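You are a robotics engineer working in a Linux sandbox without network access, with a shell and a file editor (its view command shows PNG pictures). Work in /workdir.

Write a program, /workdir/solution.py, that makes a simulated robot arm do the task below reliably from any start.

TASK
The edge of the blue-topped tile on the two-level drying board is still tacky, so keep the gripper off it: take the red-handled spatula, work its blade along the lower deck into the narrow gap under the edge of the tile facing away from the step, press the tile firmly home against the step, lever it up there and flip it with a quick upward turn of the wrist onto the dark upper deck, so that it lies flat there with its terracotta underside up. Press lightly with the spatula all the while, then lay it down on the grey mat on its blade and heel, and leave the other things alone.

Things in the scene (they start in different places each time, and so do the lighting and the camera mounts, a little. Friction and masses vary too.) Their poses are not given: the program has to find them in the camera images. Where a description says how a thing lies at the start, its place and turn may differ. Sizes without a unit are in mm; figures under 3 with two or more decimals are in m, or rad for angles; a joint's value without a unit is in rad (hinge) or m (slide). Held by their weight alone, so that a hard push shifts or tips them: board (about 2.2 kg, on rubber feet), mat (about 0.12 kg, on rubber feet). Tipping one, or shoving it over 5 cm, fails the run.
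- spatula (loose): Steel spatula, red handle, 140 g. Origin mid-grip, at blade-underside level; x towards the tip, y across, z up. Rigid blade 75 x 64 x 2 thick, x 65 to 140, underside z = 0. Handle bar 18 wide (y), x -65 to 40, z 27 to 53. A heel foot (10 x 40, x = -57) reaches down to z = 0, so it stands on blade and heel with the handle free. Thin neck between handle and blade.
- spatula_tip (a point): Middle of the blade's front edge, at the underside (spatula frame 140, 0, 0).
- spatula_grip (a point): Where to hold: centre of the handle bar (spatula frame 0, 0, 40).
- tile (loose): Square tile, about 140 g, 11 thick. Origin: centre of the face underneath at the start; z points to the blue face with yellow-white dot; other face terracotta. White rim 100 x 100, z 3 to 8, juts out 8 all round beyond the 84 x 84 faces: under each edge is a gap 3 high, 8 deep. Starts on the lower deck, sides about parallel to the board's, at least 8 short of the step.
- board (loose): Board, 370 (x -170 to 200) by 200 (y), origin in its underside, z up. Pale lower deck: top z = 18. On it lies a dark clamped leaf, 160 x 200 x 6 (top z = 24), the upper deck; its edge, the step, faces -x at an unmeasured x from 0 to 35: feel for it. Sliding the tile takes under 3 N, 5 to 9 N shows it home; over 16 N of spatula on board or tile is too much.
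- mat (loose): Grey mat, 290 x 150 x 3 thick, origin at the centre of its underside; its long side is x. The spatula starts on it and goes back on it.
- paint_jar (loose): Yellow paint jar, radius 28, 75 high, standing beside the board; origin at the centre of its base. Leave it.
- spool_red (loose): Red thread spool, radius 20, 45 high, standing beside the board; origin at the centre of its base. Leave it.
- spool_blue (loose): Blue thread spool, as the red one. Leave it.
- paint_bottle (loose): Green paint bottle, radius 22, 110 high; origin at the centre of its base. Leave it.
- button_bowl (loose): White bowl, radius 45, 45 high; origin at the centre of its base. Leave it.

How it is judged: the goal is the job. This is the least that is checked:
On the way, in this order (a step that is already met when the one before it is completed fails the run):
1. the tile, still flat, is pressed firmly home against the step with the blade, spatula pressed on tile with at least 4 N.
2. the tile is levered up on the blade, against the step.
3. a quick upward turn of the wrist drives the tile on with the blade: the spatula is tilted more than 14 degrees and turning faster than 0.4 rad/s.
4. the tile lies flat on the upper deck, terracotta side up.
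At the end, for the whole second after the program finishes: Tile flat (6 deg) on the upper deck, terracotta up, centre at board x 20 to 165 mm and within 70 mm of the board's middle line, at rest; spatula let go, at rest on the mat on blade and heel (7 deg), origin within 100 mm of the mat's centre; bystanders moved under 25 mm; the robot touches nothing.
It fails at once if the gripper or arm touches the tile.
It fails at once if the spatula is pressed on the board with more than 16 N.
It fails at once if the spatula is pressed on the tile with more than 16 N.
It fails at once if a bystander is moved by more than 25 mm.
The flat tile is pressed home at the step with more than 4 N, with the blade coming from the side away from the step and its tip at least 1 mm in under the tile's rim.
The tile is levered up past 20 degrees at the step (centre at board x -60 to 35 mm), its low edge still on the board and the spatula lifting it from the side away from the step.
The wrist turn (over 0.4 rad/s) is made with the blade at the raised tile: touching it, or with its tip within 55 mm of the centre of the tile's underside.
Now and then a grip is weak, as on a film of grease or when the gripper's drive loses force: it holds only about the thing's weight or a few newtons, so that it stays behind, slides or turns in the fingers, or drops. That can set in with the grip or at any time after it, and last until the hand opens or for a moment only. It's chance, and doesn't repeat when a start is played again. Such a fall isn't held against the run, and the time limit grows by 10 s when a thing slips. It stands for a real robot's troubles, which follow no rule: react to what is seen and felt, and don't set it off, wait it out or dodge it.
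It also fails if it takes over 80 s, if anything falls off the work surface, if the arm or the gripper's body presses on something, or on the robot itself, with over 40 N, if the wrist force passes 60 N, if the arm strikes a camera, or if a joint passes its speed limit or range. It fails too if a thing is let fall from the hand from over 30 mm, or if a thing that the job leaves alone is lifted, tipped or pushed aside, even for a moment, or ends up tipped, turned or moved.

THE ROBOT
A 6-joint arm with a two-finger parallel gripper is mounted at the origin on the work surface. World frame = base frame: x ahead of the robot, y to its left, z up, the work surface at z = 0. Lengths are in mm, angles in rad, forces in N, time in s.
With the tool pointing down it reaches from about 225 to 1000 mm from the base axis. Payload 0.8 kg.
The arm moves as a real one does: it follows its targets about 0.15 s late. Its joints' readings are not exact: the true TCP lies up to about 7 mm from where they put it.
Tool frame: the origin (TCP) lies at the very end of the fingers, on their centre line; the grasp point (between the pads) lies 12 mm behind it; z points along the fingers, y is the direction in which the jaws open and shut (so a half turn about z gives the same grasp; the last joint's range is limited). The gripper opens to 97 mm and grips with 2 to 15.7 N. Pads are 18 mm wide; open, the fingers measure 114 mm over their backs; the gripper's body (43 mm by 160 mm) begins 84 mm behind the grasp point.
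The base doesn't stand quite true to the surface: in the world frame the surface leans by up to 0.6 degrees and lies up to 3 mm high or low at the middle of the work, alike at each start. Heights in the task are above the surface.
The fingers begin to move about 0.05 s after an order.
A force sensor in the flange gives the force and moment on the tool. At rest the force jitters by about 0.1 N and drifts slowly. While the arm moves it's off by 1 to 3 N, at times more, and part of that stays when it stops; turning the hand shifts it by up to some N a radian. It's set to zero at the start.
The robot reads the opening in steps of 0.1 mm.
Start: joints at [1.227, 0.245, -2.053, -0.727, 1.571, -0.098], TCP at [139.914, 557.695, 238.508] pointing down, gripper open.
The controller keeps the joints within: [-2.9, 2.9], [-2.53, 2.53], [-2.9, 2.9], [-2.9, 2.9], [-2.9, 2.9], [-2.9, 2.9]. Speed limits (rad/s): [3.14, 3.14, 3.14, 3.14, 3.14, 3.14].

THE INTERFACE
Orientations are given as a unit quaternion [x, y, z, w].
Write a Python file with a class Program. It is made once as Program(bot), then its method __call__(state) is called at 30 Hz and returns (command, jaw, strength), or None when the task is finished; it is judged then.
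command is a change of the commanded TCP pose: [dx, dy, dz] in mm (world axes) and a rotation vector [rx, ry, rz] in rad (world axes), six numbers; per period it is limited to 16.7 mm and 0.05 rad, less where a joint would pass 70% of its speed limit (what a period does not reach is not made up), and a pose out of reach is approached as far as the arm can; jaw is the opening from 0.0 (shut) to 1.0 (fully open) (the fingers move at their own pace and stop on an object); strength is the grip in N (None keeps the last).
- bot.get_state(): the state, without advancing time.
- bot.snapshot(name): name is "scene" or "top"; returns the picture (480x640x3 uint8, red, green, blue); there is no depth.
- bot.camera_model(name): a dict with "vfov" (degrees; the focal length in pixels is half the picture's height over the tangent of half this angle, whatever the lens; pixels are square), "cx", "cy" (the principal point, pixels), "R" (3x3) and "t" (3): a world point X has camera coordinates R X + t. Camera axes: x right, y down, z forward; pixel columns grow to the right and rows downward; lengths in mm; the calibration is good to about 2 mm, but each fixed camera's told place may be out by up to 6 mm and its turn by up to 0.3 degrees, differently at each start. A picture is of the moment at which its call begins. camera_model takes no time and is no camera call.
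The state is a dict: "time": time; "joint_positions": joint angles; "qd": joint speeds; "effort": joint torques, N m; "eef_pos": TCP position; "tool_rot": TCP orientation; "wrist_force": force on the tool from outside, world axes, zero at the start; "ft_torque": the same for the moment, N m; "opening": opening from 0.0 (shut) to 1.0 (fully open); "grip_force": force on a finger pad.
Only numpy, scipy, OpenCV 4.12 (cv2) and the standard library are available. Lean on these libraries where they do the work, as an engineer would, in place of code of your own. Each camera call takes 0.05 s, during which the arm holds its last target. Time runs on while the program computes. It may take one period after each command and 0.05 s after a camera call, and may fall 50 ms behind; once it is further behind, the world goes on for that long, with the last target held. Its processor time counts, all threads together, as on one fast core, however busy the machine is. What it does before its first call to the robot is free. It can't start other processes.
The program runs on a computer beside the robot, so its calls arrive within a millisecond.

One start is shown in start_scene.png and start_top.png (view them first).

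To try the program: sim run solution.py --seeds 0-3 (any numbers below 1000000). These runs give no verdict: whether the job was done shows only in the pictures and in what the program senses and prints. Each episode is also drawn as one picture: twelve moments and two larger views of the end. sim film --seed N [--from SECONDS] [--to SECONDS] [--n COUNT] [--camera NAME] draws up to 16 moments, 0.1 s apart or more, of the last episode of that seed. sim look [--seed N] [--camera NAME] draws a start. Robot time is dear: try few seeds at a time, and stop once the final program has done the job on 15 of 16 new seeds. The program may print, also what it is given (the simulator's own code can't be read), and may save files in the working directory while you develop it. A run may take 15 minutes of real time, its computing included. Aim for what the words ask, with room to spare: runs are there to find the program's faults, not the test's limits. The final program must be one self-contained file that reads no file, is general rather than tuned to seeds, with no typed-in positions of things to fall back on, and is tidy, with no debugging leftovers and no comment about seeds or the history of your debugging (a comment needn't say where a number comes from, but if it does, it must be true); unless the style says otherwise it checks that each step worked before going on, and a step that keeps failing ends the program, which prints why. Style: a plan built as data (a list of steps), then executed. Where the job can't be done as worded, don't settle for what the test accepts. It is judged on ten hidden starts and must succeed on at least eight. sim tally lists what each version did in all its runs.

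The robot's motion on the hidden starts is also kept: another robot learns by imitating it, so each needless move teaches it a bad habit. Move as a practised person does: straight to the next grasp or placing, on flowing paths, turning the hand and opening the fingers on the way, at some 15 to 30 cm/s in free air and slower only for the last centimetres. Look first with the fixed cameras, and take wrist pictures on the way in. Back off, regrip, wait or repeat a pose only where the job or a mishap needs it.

```bash
cd /workdir; ls -la; sim --help; sim run --help; nproc; python3 -V
```

View /workdir/start_scene.png

View /workdir/start_top.png

```text
total 848
drwxr-xr-x  3 agent agent   4096 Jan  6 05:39 .
drwxr-xr-x 23 root  root    4096 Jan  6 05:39 ..
drwxr-xr-x  2 agent agent   4096 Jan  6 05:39 pics
-rw-r--r--  1 agent agent 415050 Jan  1  1970 start_scene.png
-rw-r--r--  1 agent agent 435717 Jan  1  1970 start_top.png
usage: sim [-h] {run,look,film,tally} ...

positional arguments:
  {run,look,film,tally}

options:
  -h, --help            show this help message and exit
usage: sim run [-h] [--seeds SEEDS] [--film] program

positional arguments:
  program

options:
  -h, --help     show this help message and exit
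  --seeds SEEDS
  --film
4
Python 3.13.15
```

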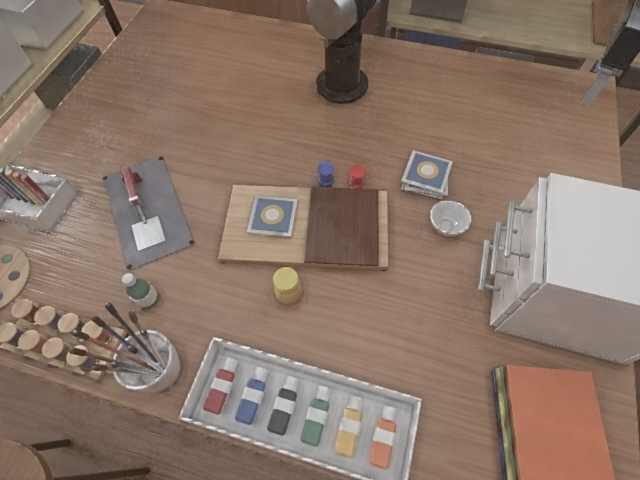

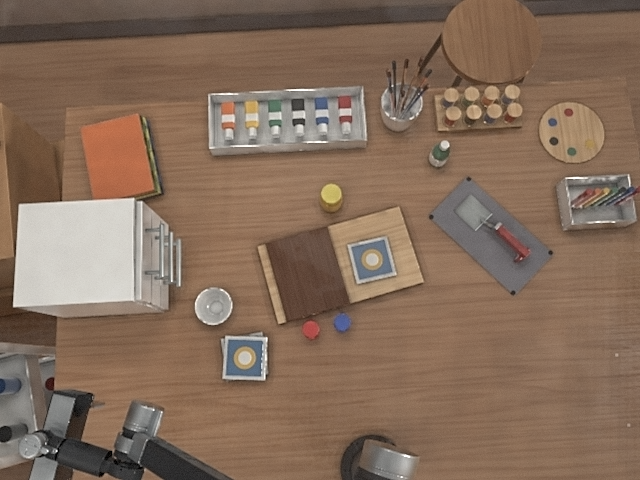

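```bash
cd /workdir; sim look --help; sim film --help; for s in 1 2 3 4 5 6; do sim look --seed $s; done; ls -la . pics; sim tally
```

```text
usage: sim look [-h] [--seed SEED] [--camera CAMERA]

options:
  -h, --help       show this help message and exit
  --seed SEED
  --camera CAMERA
usage: sim film [-h] [--seed SEED] [--from START] [--to STOP] [--n N]
                [--camera CAMERA]

options:
  -h, --help       show this help message and exit
  --seed SEED
  --from START
  --to STOP
  --n N
  --camera CAMERA
picture: /workdir/pics/look_1.png
picture: /workdir/pics/look_2.png
picture: /workdir/pics/look_3.png
picture: /workdir/pics/look_4.png
picture: /workdir/pics/look_5.png
picture: /workdir/pics/look_6.png
.:
total 848
drwxr-xr-x  3 agent agent   4096 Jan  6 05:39 .
drwxr-xr-x 23 root  root    4096 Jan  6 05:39 ..
drwxr-xr-x  2 agent agent   4096 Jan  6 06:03 pics
-rw-r--r--  1 agent agent 415050 Jan  1  1970 start_scene.png
-rw-r--r--  1 agent agent 435717 Jan  1  1970 start_top.png

pics:
total 2508
drwxr-xr-x 2 agent agent   4096 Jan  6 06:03 .
drwxr-xr-x 3 agent agent   4096 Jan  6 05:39 ..
-rw-r--r-- 1 agent agent 417078 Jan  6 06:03 look_1.png
-rw-r--r-- 1 agent agent 425389 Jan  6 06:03 look_2.png
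-rw-r--r-- 1 agent agent 423545 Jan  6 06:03 look_3.png
-rw-r--r-- 1 agent agent 424302 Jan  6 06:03 look_4.png
-rw-r--r-- 1 agent agent 437537 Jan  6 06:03 look_5.png
-rw-r--r-- 1 agent agent 423830 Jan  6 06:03 look_6.png
no runs yet
```

```bash
cd /workdir; mkdir -p data; cat > cap.py <<'E'
import numpy as np, pickle, glob, time, os
class Program:
    def __init__(s, bot):
        s.bot=bot
    def __call__(s, st):
        b=s.bot
        d={n:(b.snapshot(n),b.camera_model(n)) for n in ("top","scene")}
        d['top2']=b.snapshot('top'); d['st']=st
        pickle.dump(d,open('/workdir/data/c_%d_%d.pkl'%(time.time()*1000,os.getpid()),'wb'))
        print(st, d['top'][1], d['scene'][1])
        return None
E
time sim run cap.py --seeds 0-0; ls data pics
```

```text
seed 0: ran (1.45 s)
  peaks (forces smoothed over 0.04 s; joint_speed as a share of its limit): {'wrist_N': 0.02, 'joint_speed': 0.0}
  printed:
    {'time': 0.0, 'joint_positions': array([ 1.22658803,  0.24579655, -2.05320805, -0.72615379,  1.57079896,
           -0.0984197 ]), 'qd': array([ 0.00153632, -0.00114763, -0.00318419, -0.00275228, -0.00307039,
           -0.00035702]), 'effort': array([ 6.84342267e-02, -1.37726230e+01,  7.94770729e+00, -1.49353600e+00,
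            4.75207929e-04,  1.46604505e-03]), 'eef_pos': array([139.75120015, 557.21888518, 237.73666111]), 'tool_rot': array([ 7.88454180e-01,  6.15092636e-01, -8.68804414e-04,  5.48094023e-04]), 'wrist_force': array([0., 0., 0.]), 'ft_torque': array([-6.69246109e-05, -9.41650656e-04,  5.69614275e-04]), 'grip_force': 0.0, 'opening': 0.9998653686826844} {'vfov': 44.74787172961223, 'cx': 324.82055912027243, 'cy': 245.06590821324332, 'R': array([[-2.12578099e-02, -9.99773913e-01,  4.76887333e-04],
           [-9.74268982e-01,  2.06084494e-02, -2.24444298e-01],
           [ 2.24383726e-01, -5.23581075e-03, -9.74486803e-01]]), 't': array([  88.25877001,  528.05263297, 1345.00075211])} {'vfov': 58.919187130192306, 'cx': 324.49954269411467, 'cy': 236.55215248891747, 'R': array([[-0.30946124,  0.95090902,  0.00240261],
           [ 0.83645316,  0.27341311, -0.47496461],
           [-0.45230504, -0.14497346, -0.88000162]]), 't': array([  71.84756097, -434.78788058, 1230.20624863])}
1 run
data:
c_1799216002617_1169.pkl

pics:
look_1.png
look_2.png
look_3.png
look_4.png
look_5.png
look_6.png

real	0m3.713s
user	0m0.041s
sys	0m0.004s
```

```bash
cd /workdir; mv data/c_*.pkl data/s0.pkl; for s in $(seq 1 15); do sim run cap.py --seeds $s-$s >/dev/null; mv data/c_*.pkl data/s$s.pkl; done
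python3 - <<'E'
import pickle,cv2,numpy as np
for n in ('top','scene'):
    im=[pickle.load(open(f'data/s{i}.pkl','rb'))[n][0][:,:,::-1] for i in range(12)]
    cv2.imwrite(f'pics/all_{n}.png',np.vstack([np.hstack(im[i:i+3]) for i in range(0,12,3)]))
for i in range(16):
    d=pickle.load(open(f'data/s{i}.pkl','rb'))
    print([(np.round(-d[n][1]['R'].T@d[n][1]['t']),round(d[n][1]['vfov'],2),round(d[n][1]['cx'],1)) for n in('top','scene')])
E
```

View /workdir/pics/all_top.png

View /workdir/pics/all_scene.png

```text
[(array([ 215.,   84., 1429.]), 44.75, 324.8), (array([942., 229., 876.]), 58.92, 324.5)]
[(array([ 197.,   95., 1450.]), 44.75, 324.8), (array([945., 207., 838.]), 58.92, 324.5)]
[(array([ 208.,  112., 1455.]), 44.75, 324.8), (array([962., 235., 862.]), 58.92, 324.5)]
[(array([ 221.,   95., 1456.]), 44.75, 324.8), (array([961., 220., 863.]), 58.92, 324.5)]
[(array([ 198.,   82., 1454.]), 44.75, 324.8), (array([959., 245., 863.]), 58.92, 324.5)]
[(array([ 207.,  107., 1441.]), 44.75, 324.8), (array([949., 217., 862.]), 58.92, 324.5)]
[(array([ 234.,   81., 1444.]), 44.75, 324.8), (array([944., 223., 868.]), 58.92, 324.5)]
[(array([ 194.,   86., 1434.]), 44.75, 324.8), (array([937., 212., 837.]), 58.92, 324.5)]
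[(array([ 229.,  103., 1446.]), 44.75, 324.8), (array([976., 228., 837.]), 58.92, 324.5)]
[(array([ 207.,   94., 1455.]), 44.75, 324.8), (array([950., 236., 849.]), 58.92, 324.5)]
[(array([ 234.,   85., 1461.]), 44.75, 324.8), (array([946., 234., 860.]), 58.92, 324.5)]
[(array([ 204.,   87., 1461.]), 44.75, 324.8), (array([937., 245., 861.]), 58.92, 324.5)]
[(array([ 217.,  102., 1443.]), 44.75, 324.8), (array([949., 235., 872.]), 58.92, 324.5)]
[(array([ 231.,   92., 1457.]), 44.75, 324.8), (array([967., 230., 865.]), 58.92, 324.5)]
[(array([ 228.,   95., 1448.]), 44.75, 324.8), (array([961., 219., 855.]), 58.92, 324.5)]
[(array([ 204.,   99., 1455.]), 44.75, 324.8), (array([944., 204., 848.]), 58.92, 324.5)]
```

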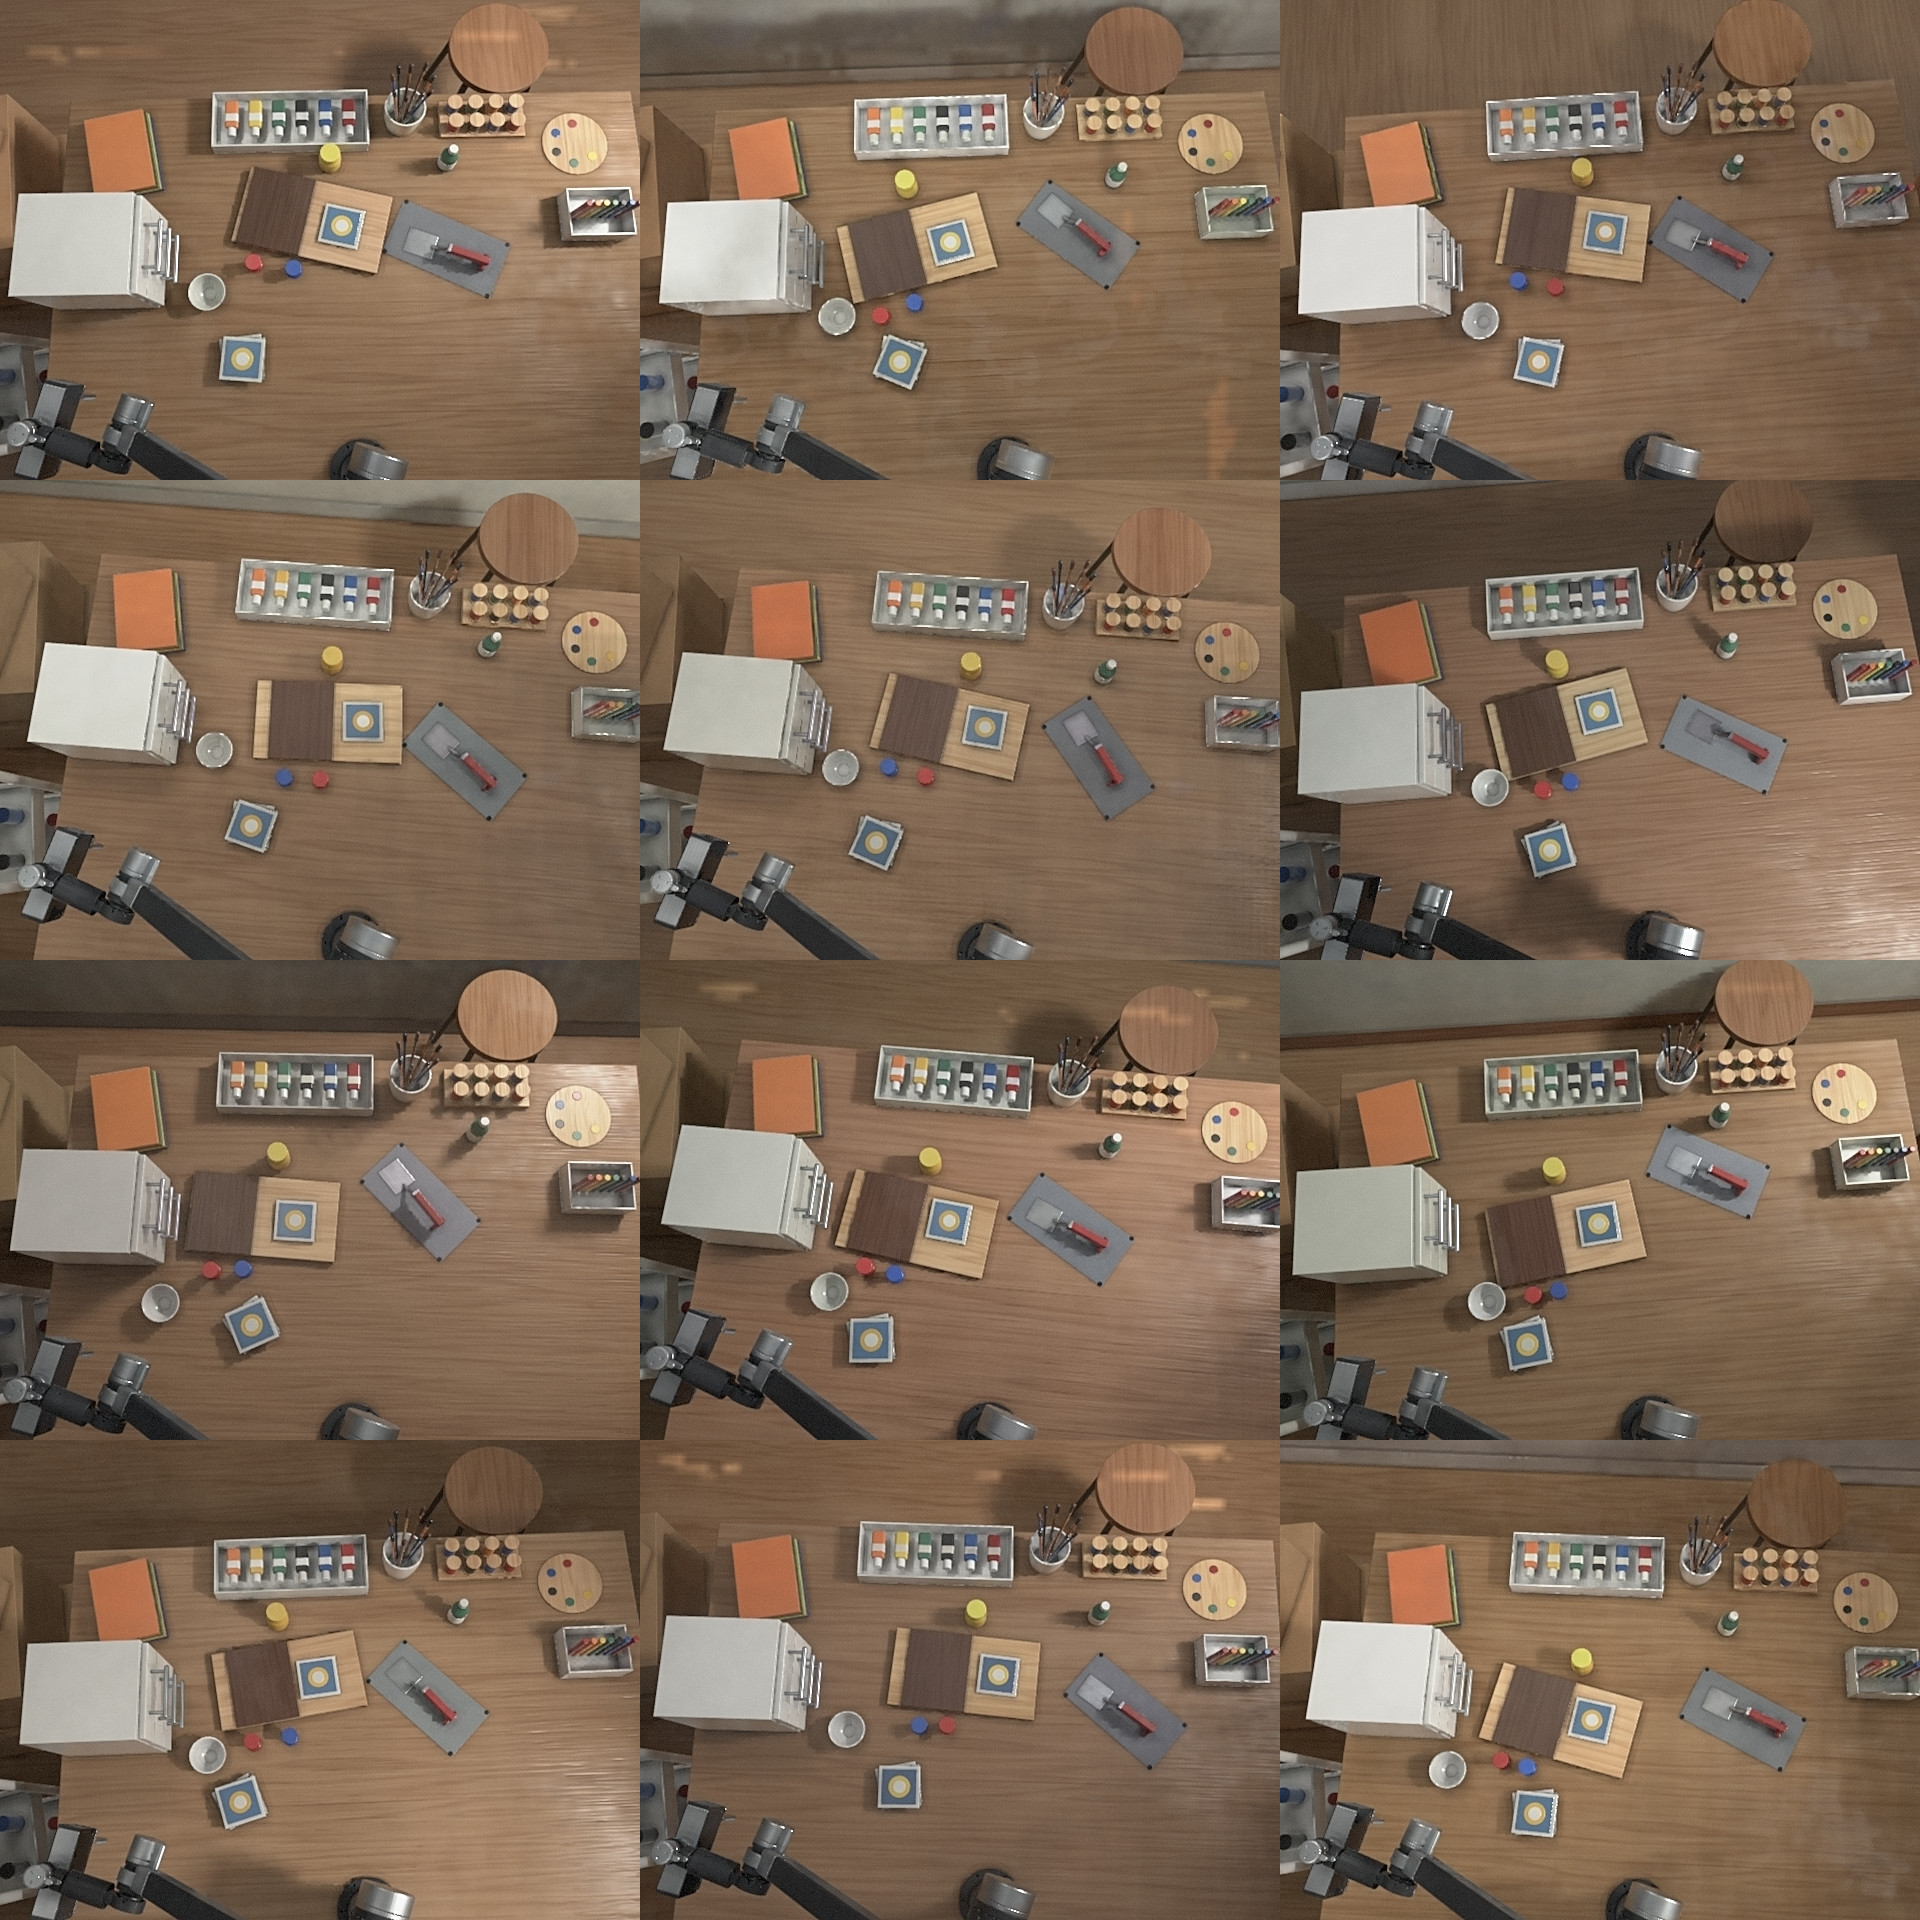

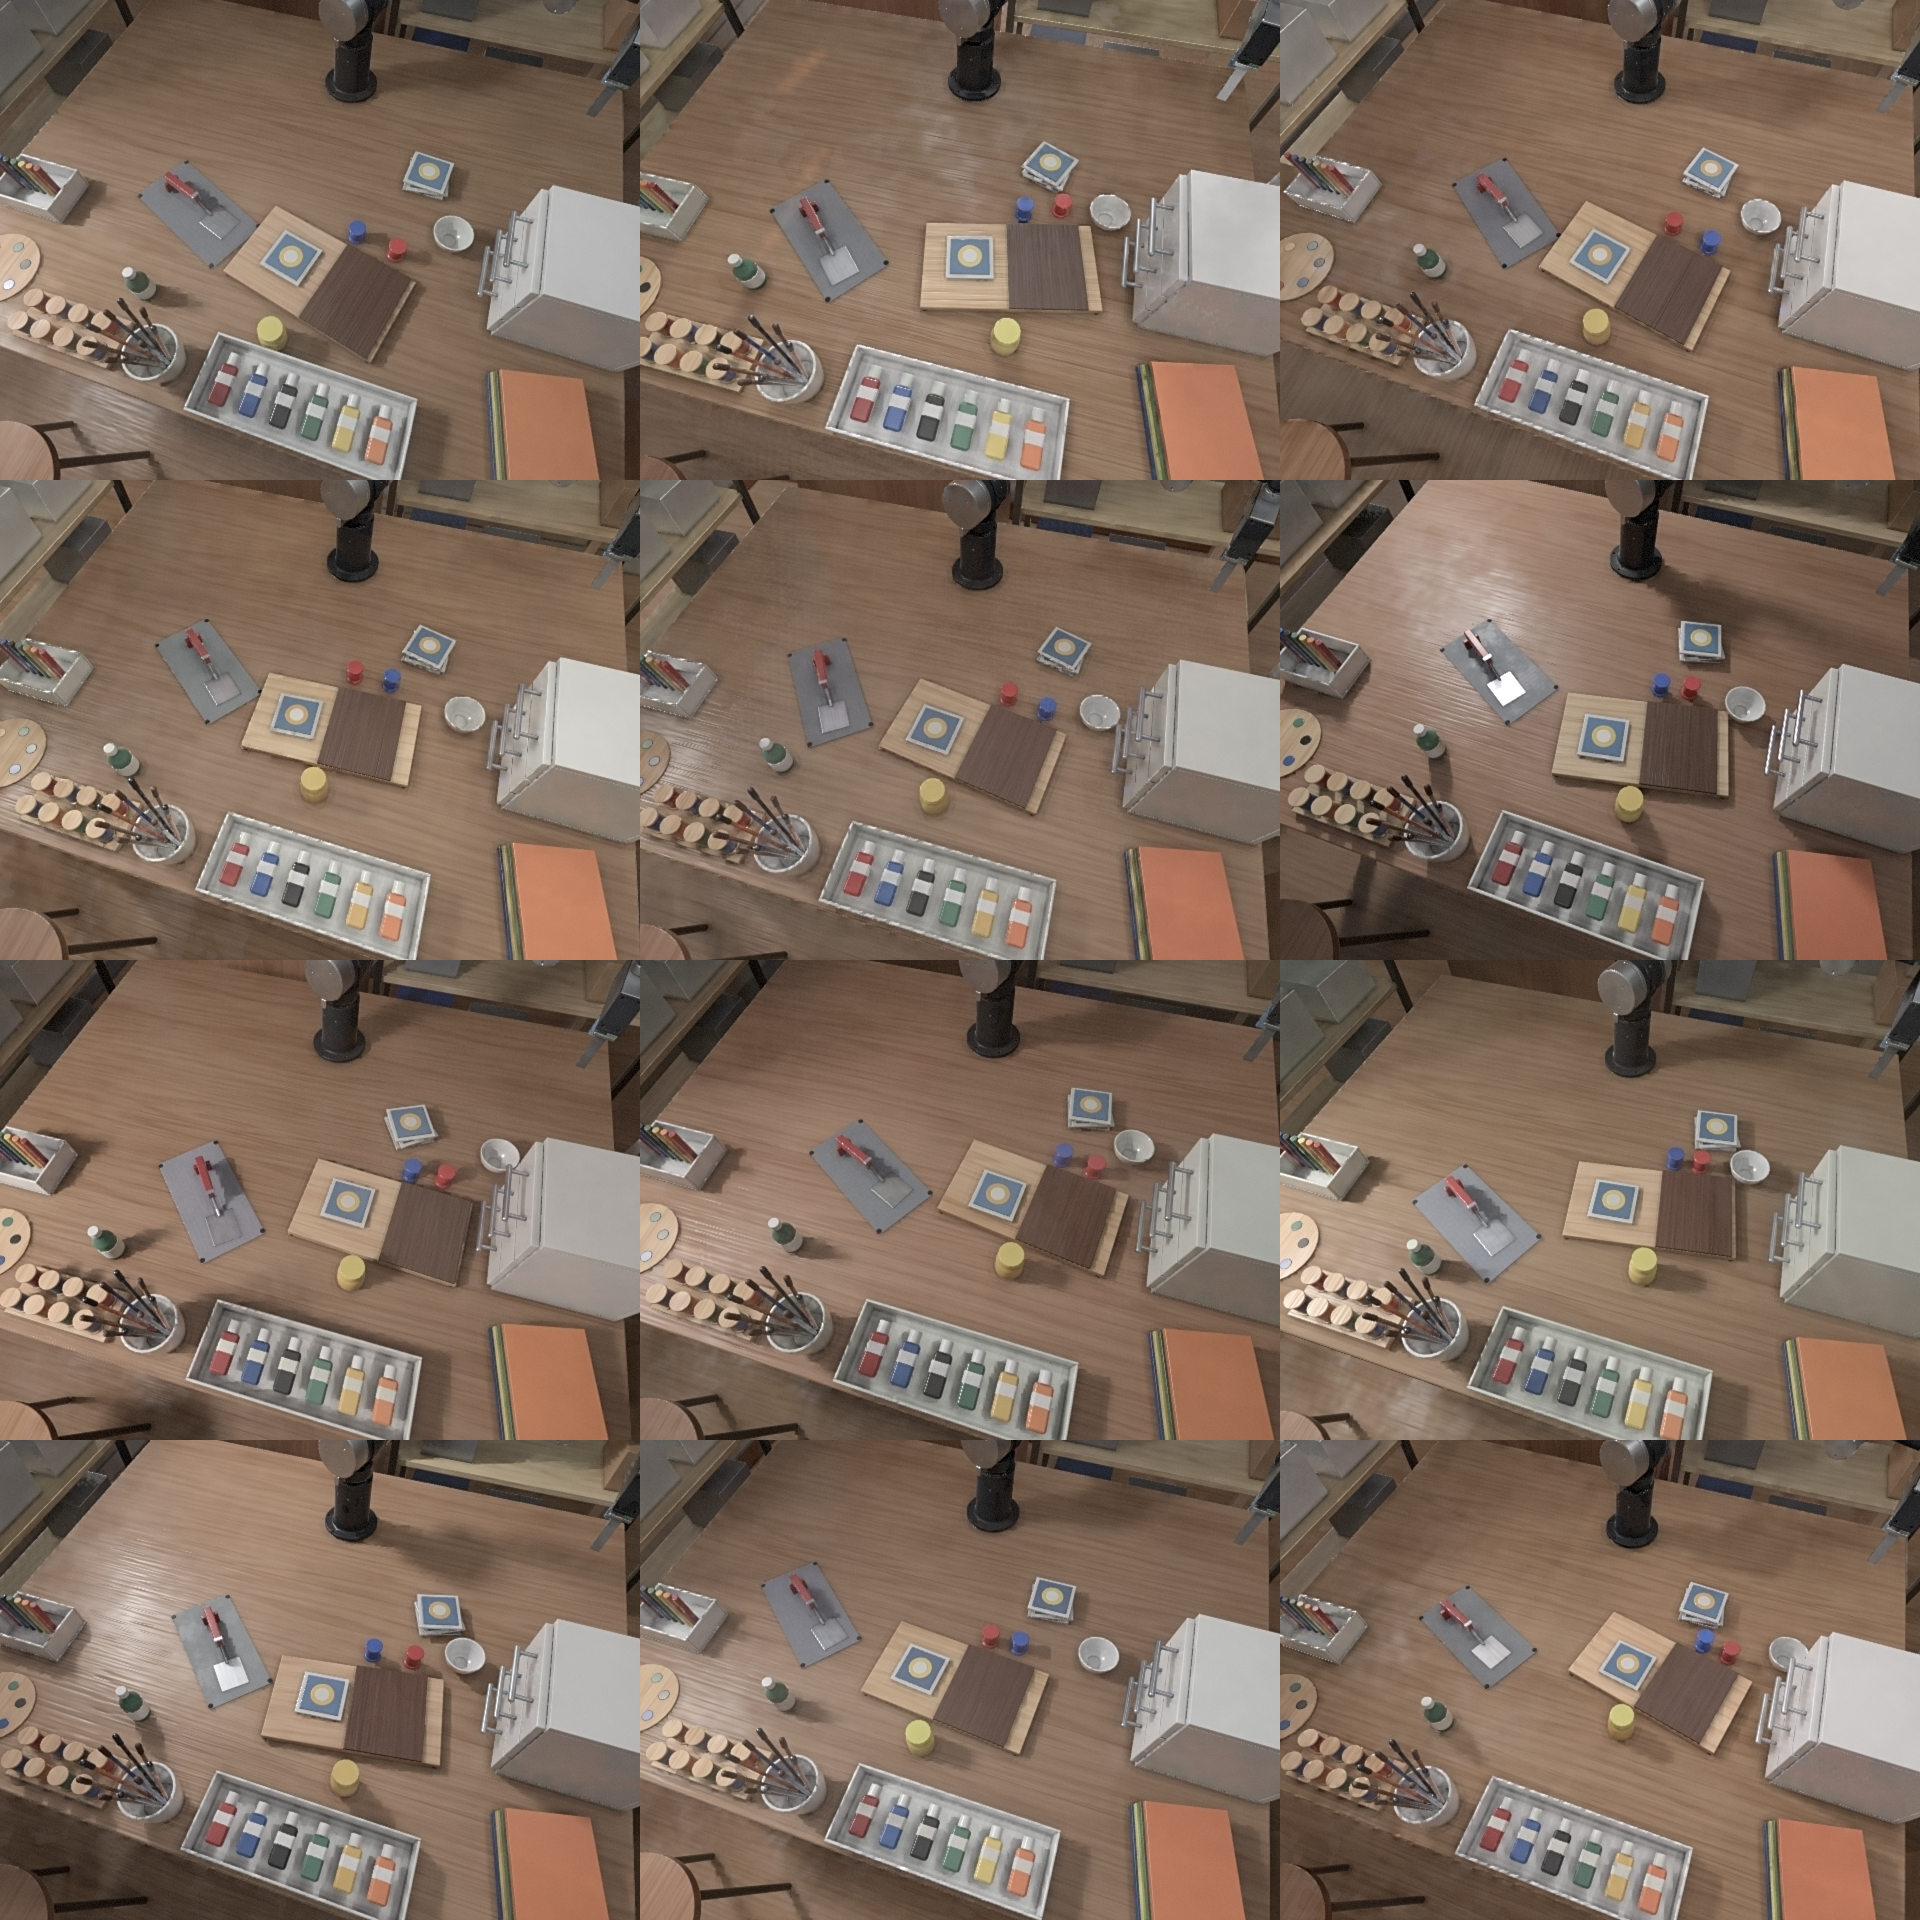

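```bash
cd /workdir; cat > util.py <<'E'
import pickle,cv2,numpy as np
def load(i): return pickle.load(open(f'/workdir/data/s{i}.pkl','rb'))
def proj(m,X):
    c=np.asarray(X)@m['R'].T+m['t']; f=240/np.tan(np.radians(m['vfov'])/2)
    return np.stack([f*c[...,0]/c[...,2]+m['cx'],f*c[...,1]/c[...,2]+m['cy']],-1)
def ortho(im,m,z,x0,x1,y0,y1,res=1):
    X,Y=np.meshgrid(np.arange(x1,x0,-res),np.arange(y1,y0,-res),indexing='ij')
    uv=proj(m,np.stack([X,Y,X*0+z],-1)).astype(np.float32)
    return cv2.remap(im,uv[...,0],uv[...,1],cv2.INTER_CUBIC)
E
python3 - <<'E'
from util import *
rows=[]
for i in (0,5,9):
    d=load(i)
    rows.append(np.hstack([ortho(*d[n],20,350,780,-520,350,.9) for n in('top','scene')]))
cv2.imwrite('pics/o.png',np.vstack(rows)[:,:,::-1])
rows=[]
for i,(a,b) in {0:((450,250),(200,212)),4:((460,278),(190,212)),6:((420,240),(210,240))}.items():
    d=load(i)
    rows.append(np.vstack([cv2.resize(d[n][0][c[1]-65:c[1]+65,c[0]-65:c[0]+65],None,fx=5,fy=5,interpolation=cv2.INTER_CUBIC) for n,c in(('top',a),('scene',b))]))
cv2.imwrite('pics/o2.png',np.hstack(rows)[:,:,::-1])
E
python3 -c "import mujoco" ; pip list 2>/dev/null
```

View /workdir/pics/o.png

View /workdir/pics/o2.png

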